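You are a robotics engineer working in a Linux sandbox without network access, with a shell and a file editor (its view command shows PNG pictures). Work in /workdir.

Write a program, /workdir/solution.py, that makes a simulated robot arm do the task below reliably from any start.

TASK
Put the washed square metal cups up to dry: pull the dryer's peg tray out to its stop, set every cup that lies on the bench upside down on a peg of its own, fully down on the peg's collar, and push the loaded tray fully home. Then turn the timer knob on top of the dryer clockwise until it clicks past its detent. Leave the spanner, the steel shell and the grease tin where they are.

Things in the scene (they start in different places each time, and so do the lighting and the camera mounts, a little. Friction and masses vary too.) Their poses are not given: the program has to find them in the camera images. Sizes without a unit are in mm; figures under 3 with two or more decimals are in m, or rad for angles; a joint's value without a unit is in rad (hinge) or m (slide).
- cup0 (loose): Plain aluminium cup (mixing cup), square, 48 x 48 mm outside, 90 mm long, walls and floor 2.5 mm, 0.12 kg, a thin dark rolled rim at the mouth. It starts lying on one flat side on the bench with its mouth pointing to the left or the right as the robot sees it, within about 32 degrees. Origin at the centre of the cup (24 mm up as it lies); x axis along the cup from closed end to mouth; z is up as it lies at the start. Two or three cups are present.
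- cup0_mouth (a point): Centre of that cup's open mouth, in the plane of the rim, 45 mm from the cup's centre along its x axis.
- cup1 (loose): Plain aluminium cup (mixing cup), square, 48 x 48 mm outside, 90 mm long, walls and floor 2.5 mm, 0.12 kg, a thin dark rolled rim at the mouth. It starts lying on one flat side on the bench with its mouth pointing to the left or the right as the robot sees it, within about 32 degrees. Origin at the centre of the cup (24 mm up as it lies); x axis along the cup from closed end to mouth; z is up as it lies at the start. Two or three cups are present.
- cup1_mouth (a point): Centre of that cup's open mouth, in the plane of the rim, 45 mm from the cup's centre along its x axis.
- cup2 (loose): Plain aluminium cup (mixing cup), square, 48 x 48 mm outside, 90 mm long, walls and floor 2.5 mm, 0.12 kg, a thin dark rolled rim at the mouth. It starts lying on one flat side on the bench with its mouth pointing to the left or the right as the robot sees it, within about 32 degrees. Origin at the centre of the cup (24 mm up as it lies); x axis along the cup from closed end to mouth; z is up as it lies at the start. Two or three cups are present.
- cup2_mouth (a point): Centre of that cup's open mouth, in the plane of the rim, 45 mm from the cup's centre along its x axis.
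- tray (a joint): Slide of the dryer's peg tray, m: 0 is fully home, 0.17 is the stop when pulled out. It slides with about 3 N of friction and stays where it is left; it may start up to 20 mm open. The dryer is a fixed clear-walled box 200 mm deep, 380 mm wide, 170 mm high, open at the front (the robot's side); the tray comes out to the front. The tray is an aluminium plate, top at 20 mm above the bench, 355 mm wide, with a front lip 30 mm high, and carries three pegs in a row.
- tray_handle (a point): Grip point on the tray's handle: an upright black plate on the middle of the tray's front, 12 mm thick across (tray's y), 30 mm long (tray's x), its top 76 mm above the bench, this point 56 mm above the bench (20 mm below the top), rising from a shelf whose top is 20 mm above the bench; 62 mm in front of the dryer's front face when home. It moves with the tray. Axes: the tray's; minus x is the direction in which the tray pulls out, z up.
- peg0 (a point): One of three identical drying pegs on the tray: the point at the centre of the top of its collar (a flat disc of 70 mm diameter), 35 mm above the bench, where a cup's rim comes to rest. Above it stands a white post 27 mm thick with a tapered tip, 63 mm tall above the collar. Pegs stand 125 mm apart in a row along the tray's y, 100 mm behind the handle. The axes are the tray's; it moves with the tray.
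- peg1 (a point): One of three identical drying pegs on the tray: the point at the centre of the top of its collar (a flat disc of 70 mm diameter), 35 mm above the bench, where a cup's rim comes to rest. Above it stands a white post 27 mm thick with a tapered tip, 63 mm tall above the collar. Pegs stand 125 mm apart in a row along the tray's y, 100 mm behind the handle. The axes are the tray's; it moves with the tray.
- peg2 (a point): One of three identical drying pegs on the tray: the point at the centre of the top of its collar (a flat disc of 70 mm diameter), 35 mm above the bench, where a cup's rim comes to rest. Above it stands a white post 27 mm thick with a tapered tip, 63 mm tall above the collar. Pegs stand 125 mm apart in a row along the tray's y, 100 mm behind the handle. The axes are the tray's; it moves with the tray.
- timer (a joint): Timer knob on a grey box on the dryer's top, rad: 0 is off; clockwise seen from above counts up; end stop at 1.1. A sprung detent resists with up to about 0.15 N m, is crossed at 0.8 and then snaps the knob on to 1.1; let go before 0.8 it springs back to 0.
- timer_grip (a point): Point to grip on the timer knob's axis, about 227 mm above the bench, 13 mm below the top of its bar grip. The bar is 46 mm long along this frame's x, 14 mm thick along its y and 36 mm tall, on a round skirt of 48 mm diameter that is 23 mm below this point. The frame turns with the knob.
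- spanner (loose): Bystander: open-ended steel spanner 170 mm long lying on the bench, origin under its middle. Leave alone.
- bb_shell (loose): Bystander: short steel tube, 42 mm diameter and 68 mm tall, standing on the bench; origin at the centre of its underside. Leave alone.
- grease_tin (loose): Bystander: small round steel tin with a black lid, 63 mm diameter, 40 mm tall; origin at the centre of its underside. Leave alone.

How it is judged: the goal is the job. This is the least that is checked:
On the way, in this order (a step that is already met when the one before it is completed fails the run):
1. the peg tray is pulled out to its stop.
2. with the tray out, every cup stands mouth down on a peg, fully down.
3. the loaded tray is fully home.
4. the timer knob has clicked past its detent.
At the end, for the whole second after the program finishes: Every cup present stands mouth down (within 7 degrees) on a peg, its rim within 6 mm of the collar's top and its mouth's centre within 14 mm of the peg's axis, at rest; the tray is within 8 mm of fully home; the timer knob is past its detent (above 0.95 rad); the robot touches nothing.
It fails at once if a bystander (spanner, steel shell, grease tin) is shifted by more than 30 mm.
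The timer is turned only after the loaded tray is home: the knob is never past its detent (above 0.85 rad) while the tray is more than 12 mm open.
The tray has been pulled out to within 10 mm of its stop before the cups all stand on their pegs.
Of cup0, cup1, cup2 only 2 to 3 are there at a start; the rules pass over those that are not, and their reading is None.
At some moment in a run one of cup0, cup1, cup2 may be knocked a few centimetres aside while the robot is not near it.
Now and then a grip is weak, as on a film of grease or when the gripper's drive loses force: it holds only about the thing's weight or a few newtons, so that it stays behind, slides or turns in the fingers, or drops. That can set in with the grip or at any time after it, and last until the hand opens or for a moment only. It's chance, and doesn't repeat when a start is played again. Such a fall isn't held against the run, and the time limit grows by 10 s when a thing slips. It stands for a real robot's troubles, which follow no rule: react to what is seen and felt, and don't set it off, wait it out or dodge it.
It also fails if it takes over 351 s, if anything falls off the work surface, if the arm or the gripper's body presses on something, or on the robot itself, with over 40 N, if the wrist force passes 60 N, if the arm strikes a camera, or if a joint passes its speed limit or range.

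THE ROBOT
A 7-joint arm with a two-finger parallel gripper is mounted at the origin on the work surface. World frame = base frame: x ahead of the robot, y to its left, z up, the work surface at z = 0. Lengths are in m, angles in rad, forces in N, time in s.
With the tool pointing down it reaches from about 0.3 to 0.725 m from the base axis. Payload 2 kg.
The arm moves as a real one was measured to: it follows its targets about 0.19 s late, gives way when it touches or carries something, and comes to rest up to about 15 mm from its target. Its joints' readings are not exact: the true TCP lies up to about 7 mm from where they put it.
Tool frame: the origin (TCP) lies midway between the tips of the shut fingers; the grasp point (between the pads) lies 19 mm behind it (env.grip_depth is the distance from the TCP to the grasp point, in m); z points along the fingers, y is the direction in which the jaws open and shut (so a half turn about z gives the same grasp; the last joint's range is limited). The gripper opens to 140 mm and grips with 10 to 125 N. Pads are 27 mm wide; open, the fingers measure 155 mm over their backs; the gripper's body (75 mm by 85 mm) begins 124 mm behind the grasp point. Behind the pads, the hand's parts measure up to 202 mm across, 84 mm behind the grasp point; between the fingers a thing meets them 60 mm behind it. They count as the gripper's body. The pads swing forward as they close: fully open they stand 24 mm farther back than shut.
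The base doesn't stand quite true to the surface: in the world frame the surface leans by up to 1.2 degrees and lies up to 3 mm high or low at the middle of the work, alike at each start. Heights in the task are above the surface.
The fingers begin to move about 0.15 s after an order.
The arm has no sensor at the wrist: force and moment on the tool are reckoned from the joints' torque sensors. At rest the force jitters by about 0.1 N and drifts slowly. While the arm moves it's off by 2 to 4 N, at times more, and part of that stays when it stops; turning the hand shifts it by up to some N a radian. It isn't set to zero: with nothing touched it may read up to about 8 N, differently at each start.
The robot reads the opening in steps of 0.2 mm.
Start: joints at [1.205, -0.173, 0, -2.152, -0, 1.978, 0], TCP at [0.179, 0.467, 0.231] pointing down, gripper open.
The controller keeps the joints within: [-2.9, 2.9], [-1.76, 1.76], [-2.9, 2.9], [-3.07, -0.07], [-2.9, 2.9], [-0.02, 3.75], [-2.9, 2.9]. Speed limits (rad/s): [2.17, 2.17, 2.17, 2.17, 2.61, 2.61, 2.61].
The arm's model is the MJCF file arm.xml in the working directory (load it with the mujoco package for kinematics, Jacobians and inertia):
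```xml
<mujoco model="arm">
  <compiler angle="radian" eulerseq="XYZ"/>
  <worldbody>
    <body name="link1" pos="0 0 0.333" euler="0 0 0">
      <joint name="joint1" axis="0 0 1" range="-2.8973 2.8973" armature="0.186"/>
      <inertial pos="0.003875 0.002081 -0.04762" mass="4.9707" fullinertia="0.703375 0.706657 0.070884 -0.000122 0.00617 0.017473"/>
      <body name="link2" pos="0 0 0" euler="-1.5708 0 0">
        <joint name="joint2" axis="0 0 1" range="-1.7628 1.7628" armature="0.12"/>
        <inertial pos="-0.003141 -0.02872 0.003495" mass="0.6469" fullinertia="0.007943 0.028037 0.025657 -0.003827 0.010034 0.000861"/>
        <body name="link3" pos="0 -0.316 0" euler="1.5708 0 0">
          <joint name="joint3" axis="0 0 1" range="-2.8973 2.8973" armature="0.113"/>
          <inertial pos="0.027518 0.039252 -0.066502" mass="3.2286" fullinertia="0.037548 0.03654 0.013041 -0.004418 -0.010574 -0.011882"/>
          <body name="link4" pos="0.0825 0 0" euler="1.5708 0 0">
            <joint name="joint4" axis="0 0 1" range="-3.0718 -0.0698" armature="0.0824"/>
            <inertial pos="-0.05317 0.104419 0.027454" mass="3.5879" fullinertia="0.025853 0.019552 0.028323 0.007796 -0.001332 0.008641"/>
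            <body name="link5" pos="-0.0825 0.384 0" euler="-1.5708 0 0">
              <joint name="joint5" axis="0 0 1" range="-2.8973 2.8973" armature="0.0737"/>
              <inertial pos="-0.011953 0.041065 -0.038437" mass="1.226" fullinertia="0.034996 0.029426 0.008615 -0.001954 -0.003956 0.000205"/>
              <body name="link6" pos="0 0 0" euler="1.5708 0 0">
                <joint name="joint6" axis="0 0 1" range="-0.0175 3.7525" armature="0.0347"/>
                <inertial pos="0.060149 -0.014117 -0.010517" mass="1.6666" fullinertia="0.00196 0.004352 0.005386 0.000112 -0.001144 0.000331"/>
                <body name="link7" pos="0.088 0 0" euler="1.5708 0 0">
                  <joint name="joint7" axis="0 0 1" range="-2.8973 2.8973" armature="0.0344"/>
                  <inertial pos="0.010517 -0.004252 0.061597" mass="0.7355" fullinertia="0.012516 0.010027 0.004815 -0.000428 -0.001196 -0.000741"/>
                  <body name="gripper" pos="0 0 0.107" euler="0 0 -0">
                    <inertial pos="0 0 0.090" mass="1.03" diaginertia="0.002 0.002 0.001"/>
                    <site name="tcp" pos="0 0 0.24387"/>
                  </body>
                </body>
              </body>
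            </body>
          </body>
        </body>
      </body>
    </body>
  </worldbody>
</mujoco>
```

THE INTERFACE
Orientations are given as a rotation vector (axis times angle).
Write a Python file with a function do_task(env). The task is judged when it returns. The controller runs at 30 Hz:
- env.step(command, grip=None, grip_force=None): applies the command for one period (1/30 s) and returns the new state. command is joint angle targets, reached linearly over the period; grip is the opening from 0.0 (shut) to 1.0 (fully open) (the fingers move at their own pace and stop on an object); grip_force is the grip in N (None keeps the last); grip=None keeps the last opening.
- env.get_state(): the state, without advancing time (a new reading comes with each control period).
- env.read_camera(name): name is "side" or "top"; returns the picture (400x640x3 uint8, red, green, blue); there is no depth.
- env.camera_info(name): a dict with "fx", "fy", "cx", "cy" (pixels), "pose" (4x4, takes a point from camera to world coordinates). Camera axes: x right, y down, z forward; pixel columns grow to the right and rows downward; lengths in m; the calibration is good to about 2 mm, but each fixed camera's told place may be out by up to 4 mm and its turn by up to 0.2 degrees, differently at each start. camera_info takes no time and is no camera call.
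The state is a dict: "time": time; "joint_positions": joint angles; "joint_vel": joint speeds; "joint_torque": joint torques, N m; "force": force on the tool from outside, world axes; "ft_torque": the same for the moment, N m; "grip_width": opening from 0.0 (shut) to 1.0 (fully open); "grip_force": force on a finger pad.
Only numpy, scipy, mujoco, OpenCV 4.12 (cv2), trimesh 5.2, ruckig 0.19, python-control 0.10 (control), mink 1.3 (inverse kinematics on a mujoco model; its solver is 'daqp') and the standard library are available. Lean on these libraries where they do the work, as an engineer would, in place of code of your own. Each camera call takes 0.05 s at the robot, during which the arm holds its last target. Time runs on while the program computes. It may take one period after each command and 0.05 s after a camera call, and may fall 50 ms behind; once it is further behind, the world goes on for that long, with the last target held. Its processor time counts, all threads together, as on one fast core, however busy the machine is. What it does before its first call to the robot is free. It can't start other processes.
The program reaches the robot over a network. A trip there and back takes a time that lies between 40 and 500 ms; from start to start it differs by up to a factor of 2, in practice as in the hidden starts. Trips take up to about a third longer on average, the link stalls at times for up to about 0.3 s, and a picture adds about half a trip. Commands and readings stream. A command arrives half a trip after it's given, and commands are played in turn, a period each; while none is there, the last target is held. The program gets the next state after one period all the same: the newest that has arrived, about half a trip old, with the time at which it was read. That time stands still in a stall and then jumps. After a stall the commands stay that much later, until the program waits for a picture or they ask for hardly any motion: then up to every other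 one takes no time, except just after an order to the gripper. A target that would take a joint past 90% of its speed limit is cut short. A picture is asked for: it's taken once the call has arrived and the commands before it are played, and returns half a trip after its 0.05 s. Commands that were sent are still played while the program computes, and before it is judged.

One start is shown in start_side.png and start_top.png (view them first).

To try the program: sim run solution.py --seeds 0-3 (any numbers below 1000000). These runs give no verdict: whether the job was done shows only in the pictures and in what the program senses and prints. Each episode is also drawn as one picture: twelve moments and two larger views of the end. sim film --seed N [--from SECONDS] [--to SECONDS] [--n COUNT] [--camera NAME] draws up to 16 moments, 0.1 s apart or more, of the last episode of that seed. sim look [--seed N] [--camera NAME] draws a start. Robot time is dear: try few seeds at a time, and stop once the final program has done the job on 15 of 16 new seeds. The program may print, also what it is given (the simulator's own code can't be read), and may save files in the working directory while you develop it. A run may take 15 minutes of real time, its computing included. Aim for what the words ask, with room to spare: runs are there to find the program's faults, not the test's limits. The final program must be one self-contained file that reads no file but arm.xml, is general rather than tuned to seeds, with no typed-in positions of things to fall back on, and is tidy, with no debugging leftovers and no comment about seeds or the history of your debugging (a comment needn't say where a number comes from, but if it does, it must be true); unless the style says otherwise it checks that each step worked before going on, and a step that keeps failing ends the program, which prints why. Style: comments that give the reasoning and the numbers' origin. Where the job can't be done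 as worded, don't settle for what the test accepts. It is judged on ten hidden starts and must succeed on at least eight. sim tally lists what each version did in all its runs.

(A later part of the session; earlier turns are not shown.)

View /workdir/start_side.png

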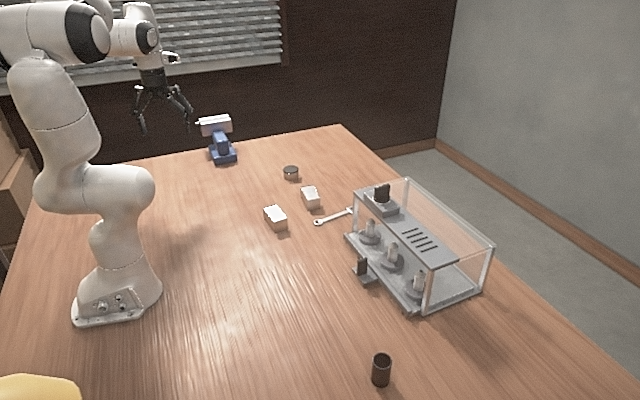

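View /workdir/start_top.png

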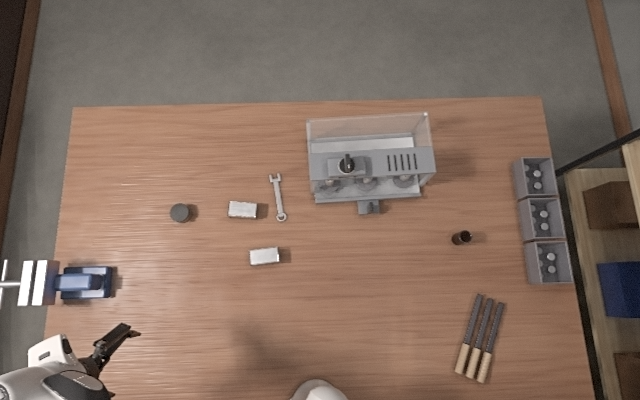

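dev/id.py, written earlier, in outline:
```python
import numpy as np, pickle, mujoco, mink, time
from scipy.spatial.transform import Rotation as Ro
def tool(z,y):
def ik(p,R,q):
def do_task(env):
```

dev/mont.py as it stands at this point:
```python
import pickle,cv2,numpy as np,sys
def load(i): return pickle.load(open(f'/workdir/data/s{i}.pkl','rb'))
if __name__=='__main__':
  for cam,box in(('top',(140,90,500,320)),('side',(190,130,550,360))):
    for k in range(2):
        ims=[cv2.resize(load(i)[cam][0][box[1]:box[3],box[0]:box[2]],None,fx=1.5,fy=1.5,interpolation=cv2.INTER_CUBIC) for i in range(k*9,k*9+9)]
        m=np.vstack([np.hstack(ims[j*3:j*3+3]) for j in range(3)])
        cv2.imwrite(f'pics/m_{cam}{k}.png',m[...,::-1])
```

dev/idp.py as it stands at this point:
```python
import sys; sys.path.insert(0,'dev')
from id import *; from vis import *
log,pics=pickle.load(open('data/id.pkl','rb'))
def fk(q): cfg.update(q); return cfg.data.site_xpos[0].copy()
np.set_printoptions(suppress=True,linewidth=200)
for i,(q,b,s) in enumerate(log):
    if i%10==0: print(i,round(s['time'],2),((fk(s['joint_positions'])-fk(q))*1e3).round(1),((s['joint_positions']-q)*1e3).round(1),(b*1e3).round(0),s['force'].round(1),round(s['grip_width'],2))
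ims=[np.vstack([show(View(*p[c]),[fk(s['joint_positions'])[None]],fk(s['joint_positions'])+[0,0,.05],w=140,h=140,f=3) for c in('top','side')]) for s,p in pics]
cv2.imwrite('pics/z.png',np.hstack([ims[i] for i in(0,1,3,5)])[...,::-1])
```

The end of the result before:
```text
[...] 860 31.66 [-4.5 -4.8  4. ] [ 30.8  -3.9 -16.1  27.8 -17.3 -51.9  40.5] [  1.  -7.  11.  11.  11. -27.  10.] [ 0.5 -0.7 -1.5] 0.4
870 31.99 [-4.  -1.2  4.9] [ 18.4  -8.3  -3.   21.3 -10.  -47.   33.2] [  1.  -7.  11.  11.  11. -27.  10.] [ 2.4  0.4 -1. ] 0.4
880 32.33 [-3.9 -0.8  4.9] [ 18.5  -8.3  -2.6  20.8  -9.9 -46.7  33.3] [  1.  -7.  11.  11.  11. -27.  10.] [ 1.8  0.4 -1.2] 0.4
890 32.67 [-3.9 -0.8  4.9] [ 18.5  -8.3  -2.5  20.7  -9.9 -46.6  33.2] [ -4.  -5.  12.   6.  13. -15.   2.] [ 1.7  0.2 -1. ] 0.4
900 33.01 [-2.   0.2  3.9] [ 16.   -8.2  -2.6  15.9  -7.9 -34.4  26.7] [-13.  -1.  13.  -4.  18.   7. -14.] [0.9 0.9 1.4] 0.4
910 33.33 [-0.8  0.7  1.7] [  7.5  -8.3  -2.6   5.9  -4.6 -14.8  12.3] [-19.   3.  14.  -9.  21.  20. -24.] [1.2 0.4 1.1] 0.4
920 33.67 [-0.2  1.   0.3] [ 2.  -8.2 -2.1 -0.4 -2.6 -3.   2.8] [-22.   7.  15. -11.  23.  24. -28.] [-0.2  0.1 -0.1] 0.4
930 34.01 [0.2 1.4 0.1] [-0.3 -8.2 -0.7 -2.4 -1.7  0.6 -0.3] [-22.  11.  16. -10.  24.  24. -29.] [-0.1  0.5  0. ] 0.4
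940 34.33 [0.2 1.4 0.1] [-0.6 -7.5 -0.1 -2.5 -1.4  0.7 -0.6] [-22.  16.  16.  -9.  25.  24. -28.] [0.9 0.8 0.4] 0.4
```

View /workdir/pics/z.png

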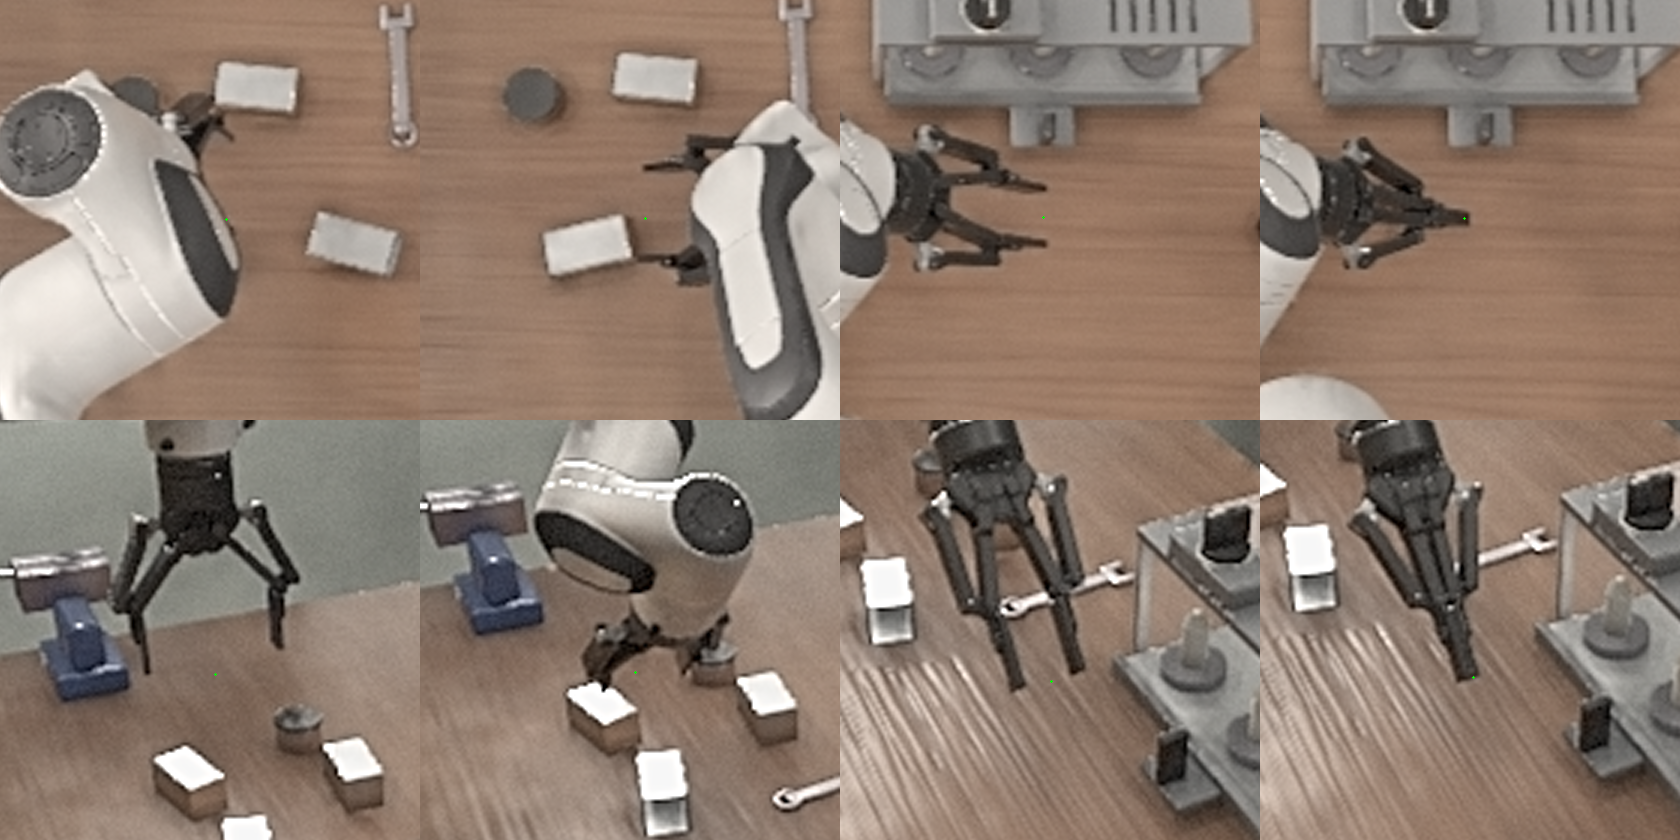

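```bash
cd /workdir; cat > dev/idf.py <<'E'
import sys; sys.path.insert(0,'dev')
from id import *
from scipy.optimize import least_squares
from scipy.ndimage import gaussian_filter1d as gf
np.set_printoptions(suppress=True,linewidth=200,precision=3)
log,pics=pickle.load(open('data/id.pkl','rb'))
u=np.array([q+b for q,b,s in log]);q=np.array([s['joint_positions'] for _,_,s in log]);v=gf(np.array([s['joint_vel'] for _,_,s in log]),1,axis=0)
def jac(q,back):
    cfg.update(q);jp=np.zeros((3,7));jr=jp.copy();d=cfg.data
    mujoco.mj_jac(m,d,jp,jr,d.site_xpos[0]-back*d.site_xmat[0].reshape(3,3)[:,2],m.site_bodyid[0]);return jp,jr
Kq=np.array([40,30,50,25,35,25,10.])
for back in(0,.244):
  J=[jac(x,back) for x in q];A=np.array([a.T@a for a,_ in J]);B=np.array([b.T@b for _,b in J])
  for lag in(3,4,5):
    e=np.roll(u,lag,0)-q
    ok=(abs(v)>.006)&(abs(v).max(1,keepdims=True)<.25); ok[:10]=0
    def res(x):
        K=np.diag(Kq)+x[0]*A+x[1]*B; D=np.diag(x[9:16])+x[16]*A+x[17]*B
        return ((np.einsum('nij,nj->ni',K,e)-np.einsum('nij,nj->ni',D,v)-x[2:9]*np.sign(v)))[ok]
    r=least_squares(res,np.r_[400,15,np.ones(7),np.ones(7)*4,30,2],loss='soft_l1',f_scale=.1)
    print(back,lag,r.cost,np.median(abs(r.fun)),r.x)
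E
python dev/idf.py
```

```text
0 3 17.668114106789094 0.09566019181652907 [-28.488   1.577   0.755   0.532   0.742   0.175   0.735   0.576   0.25    5.836   3.025   6.944  11.425   5.607   5.809   1.376 -23.826   1.272]
0 4 13.504524843987527 0.08731778038476878 [-27.086   2.092   0.741   0.523   0.716   0.179   0.737   0.583   0.251   5.781   3.039   7.149  10.499   4.967   5.034   1.314 -22.803   1.31 ]
0 5 10.192662706209655 0.08076355287917814 [-25.363   2.435   0.725   0.514   0.691   0.184   0.734   0.586   0.248   5.598   3.114   7.105   9.556   4.416   4.406   1.28  -22.07    1.114]
0.244 3 16.584336401974515 0.09376544911624612 [-74.094  -0.169   0.723   0.52    0.661   0.136   0.734   0.593   0.226   7.733   3.155  13.615  14.107   5.414   5.282   1.732 -54.478  -0.077]
0.244 4 12.557535344958875 0.08531105507012793 [-68.519   0.543   0.716   0.511   0.659   0.143   0.736   0.601   0.231   7.191   3.007  12.01   12.995   4.847   4.493   1.621 -49.873   0.084]
0.244 5 9.391507259538221 0.07854384537286074 [-59.687   1.062   0.706   0.503   0.666   0.157   0.73    0.604   0.231   6.341   2.796   9.358  11.351   4.414   3.825   1.56  -42.788  -0.001]
```

```bash
cd /workdir; cat > dev/p_vision.py <<'E'
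# ---------------------------------------------------------------- geometry

def rot_z(angle):
    """Rotation matrix about the vertical; a stack of them for an array of angles."""
    return turn(UP, angle)


def turn(axis, angle):
    return Rotation.from_rotvec(np.multiply.outer(angle, axis)).as_matrix()


def unit(v):
    return v / np.linalg.norm(v)


def frame(rot, pos):
    pose = np.eye(4)
    pose[:3, :3], pose[:3, 3] = rot, pos
    return pose


def moved(pose, by):
    return frame(pose[:3, :3], pose[:3, 3] + by)


def line(a, b, step=0.008):
    """Samples along a model edge, one row of (point, direction) each."""
    a, b = np.array(a, float), np.array(b, float)
    n = max(2, round(np.linalg.norm(b - a) / step))
    along = (np.arange(n)[:, None] + 0.5) / n
    return np.hstack([a + along * (b - a), np.tile(unit(b - a), (n, 1))])


def outline(*corners, step=0.008):
    return np.vstack([line(a, b, step) for a, b in zip(corners, corners[1:])])


def circle(centre, radius, n=24):
    spokes = rot_z(np.arange(n) * 2 * np.pi / n)[:, :, 0]
    return np.hstack([centre + radius * spokes, np.cross(UP, spokes)])


def put(points, rots, origins):
    """Model points (m, 3) at n poses: (n, m, 3)."""
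    return points @ np.swapaxes(rots, -1, -2) + origins[:, None]


def maximise(score, start, spread, rounds=10, n=120):
    """Cross-entropy search. An edge score has many small local peaks, which stop scipy's
    local optimisers, and a whole batch of poses is scored in one numpy call."""
    rng = np.random.default_rng(0)
    best = mean = np.array(start, float)
    spread = np.array(spread, float)
    for _ in range(rounds):
        batch = mean + spread * rng.standard_normal((n, len(mean)))
        batch[0], batch[1] = best, mean
        values = score(batch)
        elite = batch[np.argsort(-values)[:n // 8]]
        best, mean = elite[0], elite.mean(0)
        spread = 0.75 * elite.std(0) + 0.2 * spread
    return best, values.max()


# ---------------------------------------------------------------- vision

class View:
    """One camera's picture as two maps that change little with the lighting: log brightness,
    and warmth (red minus blue over their sum with green), high on wood and low on metal."""

    def __init__(self, info, frames, shift=(0, 0)):
        self.rot, self.eye = info["pose"][:3, :3], info["pose"][:3, 3]
        self.focal = np.array([info["fx"], info["fy"]])
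        self.centre = np.array([info["cx"], info["cy"]]) + shift
        # The blur takes out the halos of the camera's sharpening; the 15 grey levels added
        # keep the noise in dark places from counting as contrast.
        rgb = cv2.GaussianBlur(np.mean(frames, 0, dtype=np.float32), (0, 0), 0.7)
        self.light = np.log(rgb.mean(2) + 15)
        self.warm = (rgb[..., 0] - rgb[..., 2]) / (rgb.sum(2) + 15)
        self.slopes = np.dstack([cv2.Sobel(image, cv2.CV_32F, dx, 1 - dx, scale=1 / 8)
                                 for image in (self.light, 3 * self.warm) for dx in (1, 0)])

    def project(self, points):
        local = (points - self.eye) @ self.rot
        return local[..., :2] / local[..., 2:] * self.focal + self.centre

    def at(self, image, points):
        """Values of a map where an (n, m, 3) array of world points appears."""
        return cv2.remap(image, self.project(points).astype(np.float32), None,
                         cv2.INTER_LINEAR, borderMode=cv2.BORDER_REPLICATE)

    def plan(self, image, height, xs, ys):
        """A map redrawn to scale on a level plane."""
        return self.at(image, np.stack(np.broadcast_arrays(xs[:, None], ys, height), -1))

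    def edges(self, model, rots, origins):
        """How well the picture shows each sample of the model's edges, 0 to 1. It saturates,
        so that one glaring edge can't outvote several faint ones."""
        points = put(model[:, :3], rots, origins)
        ahead = put(model[:, :3] + 0.002 * model[:, 3:], rots, origins)
        t = self.project(ahead) - self.project(points)
        t /= np.linalg.norm(t, axis=-1, keepdims=True) + 1e-9
        g = self.at(self.slopes, points)
        across = g[..., ::2] * t[..., 1:] - g[..., 1::2] * t[..., :1]
        along = g[..., ::2] * t[..., :1] + g[..., 1::2] * t[..., 1:]
        contrast = np.maximum(np.hypot(across[..., 0], across[..., 1])
                              - np.hypot(along[..., 0], along[..., 1]), 0)
        return contrast / (contrast + 0.08)


def find_vents(top):
    """Rough (x, y, yaw) of the dryer from its five vent slots, a pattern nothing else has."""
    step, half = 0.002, 32
    xs, ys = np.arange(0.35, 0.9, step), np.arange(-0.6, 0.6, step)
    slots = cv2.morphologyEx(top.plan(top.light, ROOF_Z, xs, ys), cv2.MORPH_BLACKHAT,
                             np.ones((7, 7), np.uint8))
    grid = np.arange(-half, half + 1) * step
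    gx, gy = np.meshgrid(grid, grid, indexing="ij")
    found = []
    for yaw in np.radians(np.arange(-30, 31, 3)):
        u, v = gx * np.cos(yaw) + gy * np.sin(yaw), gy * np.cos(yaw) - gx * np.sin(yaw)
        bars = sum(np.exp(-0.5 * ((v - y + VENT_YS.mean()) / 0.003) ** 2) for y in VENT_YS)
        template = (bars * (abs(u) < 0.025)).astype(np.float32)
        _, match, _, (j, i) = cv2.minMaxLoc(cv2.matchTemplate(slots, template, cv2.TM_CCOEFF_NORMED))
        origin = [xs[i + half], ys[j + half], 0] - rot_z(yaw) @ [ROOF_DEPTH / 2, VENT_YS.mean(), 0]
        found.append((match, origin[0], origin[1], yaw))
    match, *guess = max(found)
    if match < 0.5:
        raise Failure("the dryer is not to be seen")
    return guess


def find_dryer(views):
    """The dryer's frame (bench level, middle of the front face, x inwards) and, for each camera,
    the shift in pixels that makes it agree with that frame."""
    w, z = DRYER_WIDTH / 2, ROOF_Z
    roof = np.vstack([outline((0, -w, z), (0, w, z), (DRYER_DEPTH, w, z), (DRYER_DEPTH, -w, z), (0, -w, z)),
                      line((ROOF_DEPTH, -w, z), (ROOF_DEPTH, w, z))])
    vents = np.vstack([line((0.02, y, z), (0.065, y, z)) for y in VENT_YS])[:, :3]
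    guess, fits = find_vents(views[0]), []
    for view in views:
        def score(x):
            rots, origins = rot_z(x[:, 2]), x * [1, 1, 0]
            slot, left, right = (view.at(view.light, put(vents + [0, dy, 0], rots, origins))
                                 for dy in (0, 0.01, -0.01))
            return view.edges(roof, rots, origins).mean(1) + 0.5 * ((left + right) / 2 - slot).mean(1)
        fits.append(maximise(score, guess, [0.005, 0.005, 0.02], n=200)[0])
        guess = fits[0]
    # Each camera fixes only a ray to the roof. Take the point nearest both rays and, with the same
    # weight, the nominal height: all three are good to about 4 mm.
    seen = [np.array([x, y, z]) for x, y, _ in fits]
    rays = [unit(point - view.eye) for point, view in zip(seen, views)]
    weights = [np.eye(3) - np.outer(ray, ray) for ray in rays] + [np.outer(UP, UP)]
    point = np.linalg.solve(sum(weights), sum(m @ p for m, p in zip(weights, seen + seen[:1])))
    shifts = [view.project(p) - view.project(point) for view, p in zip(views, seen)]
    return frame(rot_z(fits[0][2]), point - z * UP), shifts


def tray_edges(view, dryer):
    """Edges of the tray at home, in the dryer's frame, as this camera sees them."""
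    w, s = TRAY_WIDTH / 2, SHELF_WIDTH / 2
    hx, hy = HANDLE[0] - 0.015, -0.006
    parts = [line((LIP_X, -w, 0.03), (LIP_X, w, 0.03)),
             outline((LIP_X, -s, TRAY_Z), (SHELF_X, -s, TRAY_Z), (SHELF_X, s, TRAY_Z), (LIP_X, s, TRAY_Z), step=0.004),
             outline((hx, hy, TRAY_Z), (hx, hy, HANDLE_TOP), (hx + 0.03, hy, HANDLE_TOP), (hx + 0.03, hy, TRAY_Z), step=0.004)]
    eye = np.linalg.solve(dryer, [*view.eye, 1])[:3]
    for peg in PEGS:
        aside = POST_RADIUS * unit(np.cross(eye - peg, UP))
        parts.append(circle(peg, COLLAR_RADIUS))
        parts += [line(peg + d, peg + d + 0.045 * UP, 0.005) for d in (aside, -aside)]
    return np.vstack(parts)


def find_opening(views, dryer):
    """How far the tray is out. Only this one number is free, so all values are tried."""
    openings = np.arange(-0.01, TRAY_TRAVEL + 0.015, 0.0005)
    origins = dryer[:3, 3] - np.outer(openings, dryer[:3, 0])
    score = sum(view.edges(tray_edges(view, dryer), dryer[:3, :3], origins).mean(1) for view in views)
    return openings[np.argmax(score)]


def knob_score(views, rots, grips):
    """Fit of the knob's skirt and bar, which are black on grey, at grip points `grips`."""
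    x, y, top, foot = 0.023, 0.007, KNOB_TOP - KNOB_Z, -0.023
    skirt = circle(foot * UP, 0.024, 32)
    crest = outline((-x, -y, top), (x, -y, top), (x, y, top), (-x, y, top), (-x, -y, top), step=0.004)
    ends = np.vstack([line((e, 0, foot), (e, 0, top), 0.004) for e in (-x, x)])
    inside = np.array([(u, 0, v) for u in np.linspace(-0.018, 0.018, 7) for v in (-0.015, -0.005, 0.005)])
    overhead, side = views
    dark = -sum(view.at(view.light, put(inside, rots, grips)).mean(1) for view in views)
    return (overhead.edges(skirt, rots, grips).mean(1) + overhead.edges(crest, rots, grips).mean(1)
            + side.edges(np.vstack([skirt, crest, ends]), rots, grips).mean(1) + 0.3 * dark)


def find_knob(views, dryer):
    """Grip point of the timer knob, which may sit anywhere on the roof plate."""
    rot = dryer[:3, :3]
    spots = np.array([(x, y, KNOB_Z) for x in np.arange(0.025, 0.062, 0.003) for y in np.arange(-0.16, 0.16, 0.003)])
    spots = spots @ rot.T + dryer[:3, 3]
    rough = spots[np.argmax(knob_score(views, rot, spots))]
    return maximise(lambda x: knob_score(views, rot, x), rough, [0.002, 0.002, 0.001], rounds=6)[0]


def find_knob_angle(views, dryer, grip):
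    angles = np.arange(-0.2, KNOB_STOP + 0.3, 0.02)
    score = knob_score(views, dryer[:3, :3] @ rot_z(-angles), np.tile(grip, (len(angles), 1)))
    return angles[np.argmax(score)]


def box_edges(half):
    """Samples on a box's twelve edges, and the outward normals of the two faces at each."""
    samples, normals = [], []
    for k in range(3):
        along, a, b = np.roll(np.eye(3), -k, 0)
        for sa, sb in itertools.product((1, -1), repeat=2):
            middle = (sa * a + sb * b) * half
            edge = line(middle - along * half, middle + along * half, 0.007)
            samples.append(edge)
            normals += [(sa * a, sb * b)] * len(edge)
    return np.vstack(samples), np.array(normals)


CUP_EDGES, CUP_NORMALS = box_edges(CUP_HALF)


def cup_score(views, rots, centres):
    """Mean contrast on those of the cup's edges that face each camera."""
    total = 0
    for view in views:
        eye = np.einsum("nij,ni->nj", np.broadcast_to(rots, (len(centres), 3, 3)), view.eye - centres)
        ray = eye / np.linalg.norm(eye, axis=1, keepdims=True)
        facing = np.maximum(ray @ CUP_NORMALS[:, 0].T, ray @ CUP_NORMALS[:, 1].T) > 0.03
        weight = facing * np.sqrt(1 - np.minimum((ray @ CUP_EDGES[:, 3:].T) ** 2, 1))
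        total = total + (view.edges(CUP_EDGES, rots, centres) * weight).sum(1) / weight.sum(1)
    return total / len(views)


def face_points(axis, sign, share=0.6):
    """A grid on the middle of one of the cup's faces."""
    grid = np.array([(sign, u, v) for u in np.linspace(-share, share, 5) for v in np.linspace(-share, share, 5)])
    return np.roll(grid, axis, 1) * CUP_HALF
E
cat > dev/p_head.py <<'E'
import itertools
from collections import deque

import cv2
import mink
import mujoco
import numpy as np
import ruckig
from scipy.interpolate import CubicSpline
from scipy.spatial.transform import Rotation

cv2.setNumThreads(1)

DT = 1 / 30
UP = np.array([0.0, 0.0, 1.0])

# Sizes from the task's description, in the dryer's frame with the tray at home.
DRYER_DEPTH, DRYER_WIDTH, ROOF_Z = 0.2, 0.38, 0.17
TRAY_WIDTH, TRAY_Z, TRAY_TRAVEL = 0.355, 0.02, 0.17
HANDLE, HANDLE_TOP = np.array([-0.062, 0, 0.056]), 0.076
PEGS = np.array([(HANDLE[0] + 0.1, y, 0.035) for y in (-0.125, 0, 0.125)])  # right to left
COLLAR_RADIUS, POST_RADIUS, POST_HEIGHT = 0.035, 0.0135, 0.063
KNOB_Z, KNOB_TOP, KNOB_STOP = 0.227, 0.24, 1.1
CUP_HALF = np.array([0.045, 0.024, 0.024])

# Sizes the description leaves out, measured in camera pictures redrawn to scale.
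ROOF_DEPTH = 0.085  # the grey plate along the front of the roof
VENT_YS = -0.05 - 0.02 * np.arange(5)
LIP_X, SHELF_X, SHELF_WIDTH = -0.028, -0.077, 0.07


class Failure(Exception):
    """A step that can't be done or keeps failing."""


E
cat dev/p_head.py dev/p_vision.py > dev/pv.py
cat > dev/show.py <<'E'
import cv2,numpy as np
def show(v,frames,Ps,centre,w=170,h=140,f=5,cols=((0,255,0),(255,0,0),(0,0,255))):
    u0,v0=(v.project(np.array(centre))-[w/2,h/2]).astype(int)
    M=np.array([[f,0,-u0*f],[0,f,-v0*f]],float)
    im=cv2.warpAffine(np.mean(frames,0).astype(np.uint8),M,(w*f,h*f),flags=cv2.INTER_CUBIC)
    for k,P in enumerate(Ps):
        for q in (v.project(P).reshape(-1,2)-[u0,v0])*f: cv2.circle(im,tuple(np.round(q).astype(int)),1,cols[k%len(cols)],-1)
    return im
E
cat > dev/t2.py <<'E'
import sys,time; sys.path.insert(0,'dev')
from mont import load
from pv import *; from show import show
np.set_printoptions(suppress=True,precision=4)
C=('top','side');ims=[]
for i in range(20):
    d=load(i); t=time.process_time(); V=[View(d[c+'_info'],d[c][:2]) for c in C]
    D,sh=find_dryer(V); V=[View(d[c+'_info'],d[c][:2],s) for c,s in zip(C,sh)]
    o=find_opening(V,D);k=find_knob(V,D)
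    print(i,D[:3,3],np.round(sh,1).ravel(),round(o,4),[round(find_opening([v],D),4) for v in V],np.linalg.solve(D,[*k,1])[:3],round(find_knob_angle(V,D,k),2),round(time.process_time()-t,2))
    if i in(1,5,12): ims.append(np.hstack([show(v,d[c],[put(tray_edges(v,D)[:,:3],D[:3,:3],(D[:3,3]-o*D[:3,0])[None]),np.vstack([k,circle(k-.023*UP,.024)[:,:3]])],D[:3,3]+[0,0,.1],w=160,h=130) for v,c in zip(V,C)]))
cv2.imwrite('pics/z.png',np.vstack(ims)[...,::-1])
E
python dev/t2.py
```

View /workdir/pics/z.png

```text
0 [ 0.6597 -0.1511 -0.0039] [-1.   0.   0.5  1.6] 0.004 [np.float64(0.006), np.float64(0.0025)] [0.0322 0.0777 0.2243] 0.04 0.58
1 [ 0.6658 -0.2057 -0.0026] [-0.3 -0.9 -0.7  1.4] 0.016 [np.float64(0.0165), np.float64(0.016)] [0.0319 0.0794 0.2239] -0.04 0.43
2 [ 0.6594 -0.2031 -0.0004] [ 0.1 -0.6 -0.6  0.4] 0.013 [np.float64(0.0135), np.float64(0.0125)] [0.0301 0.0793 0.2239] 0.04 0.43
3 [ 0.6684 -0.1846 -0.0014] [-0.4 -0.   0.2  0.6] 0.013 [np.float64(0.013), np.float64(0.013)] [0.0305 0.0785 0.2247] -0.0 0.41
4 [ 0.6498 -0.2226 -0.0016] [-0.2 -0.5 -0.5  0.9] 0.001 [np.float64(0.0055), np.float64(0.0015)] [0.0311 0.0782 0.2236] -0.02 0.42
5 [ 0.6681 -0.1582 -0.0008] [-0.3  0.3  0.4  0.2] 0.001 [np.float64(0.0005), np.float64(0.001)] [0.0299 0.0796 0.2232] 0.02 0.42
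6 [ 0.6603 -0.2061 -0.0003] [-0.1  0.   0.1  0.1] 0.0195 [np.float64(0.02), np.float64(0.0195)] [0.0323 0.0797 0.2237] 0.04 0.44
7 [ 0.6612 -0.1476 -0.0004] [ 0.1 -0.4 -0.4  0.3] 0.007 [np.float64(0.007), np.float64(0.0065)] [0.0304 0.0788 0.2243] -0.0 0.43
8 [ 0.6693 -0.2167 -0.0019] [ 0.1 -2.  -2.2  1.5] 0.013 [np.float64(0.015), np.float64(0.011)] [0.0323 0.079  0.2242] 0.14 0.43
9 [ 0.6562 -0.1521 -0.0023] [-0.5 -0.1  0.1  1. ] 0.0175 [np.float64(0.0165), np.float64(0.018)] [0.0313 0.08   0.2237] -0.02 0.42
10 [ 0.6507 -0.1843 -0.0007] [-0.5  0.9  1.1 -0. ] 0.0045 [np.float64(0.003), np.float64(0.005)] [0.0295 0.0788 0.2254] 0.04 0.42
11 [ 0.6514 -0.1384 -0.0007] [ 0.1 -1.1 -1.2  0.7] 0.0055 [np.float64(0.0065), np.float64(0.0055)] [0.0303 0.0788 0.2251] 0.04 0.41
12 [ 0.6699 -0.2146 -0.    ] [ 0.1 -0.1 -0.2  0.1] 0.011 [np.float64(0.01), np.float64(0.0115)] [0.0311 0.0791 0.2245] 0.08 0.43
13 [ 0.6707 -0.1513 -0.0017] [-0.1 -0.8 -0.7  1. ] 0.002 [np.float64(0.0005), np.float64(0.0025)] [0.0305 0.0792 0.2236] 0.04 0.43
14 [ 0.6683 -0.2114 -0.0027] [-0.6 -0.1  0.2  1.2] 0.014 [np.float64(0.0135), np.float64(0.0145)] [0.0307 0.0794 0.2235] 0.1 0.42
15 [ 0.6607 -0.2006 -0.0006] [-0.2  0.1  0.2  0.2] 0.0125 [np.float64(0.013), np.float64(0.0125)] [0.0304 0.0797 0.2231] 0.18 0.41
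16 [ 0.6637 -0.1502 -0.0021] [-0.2 -0.7 -0.6  1.1] 0.009 [np.float64(0.013), np.float64(0.0085)] [0.0328 0.0783 0.2226] 0.1 0.42
17 [ 0.6657 -0.22   -0.0024] [-0.8  0.6  0.9  0.8] 0.004 [np.float64(0.003), np.float64(0.0045)] [0.0312 0.0784 0.2249] 0.06 0.45
18 [ 0.6618 -0.1371 -0.0017] [-0.5  0.1  0.3  0.7] 0.007 [np.float64(0.007), np.float64(0.0075)] [0.0298 0.0787 0.2255] 0.02 0.45
19 [ 0.6573 -0.1601 -0.0004] [ 0.1 -0.4 -0.4  0.3] 0.0195 [np.float64(0.0195), np.float64(0.017)] [0.0309 0.0784 0.225 ] 0.14 0.43
```

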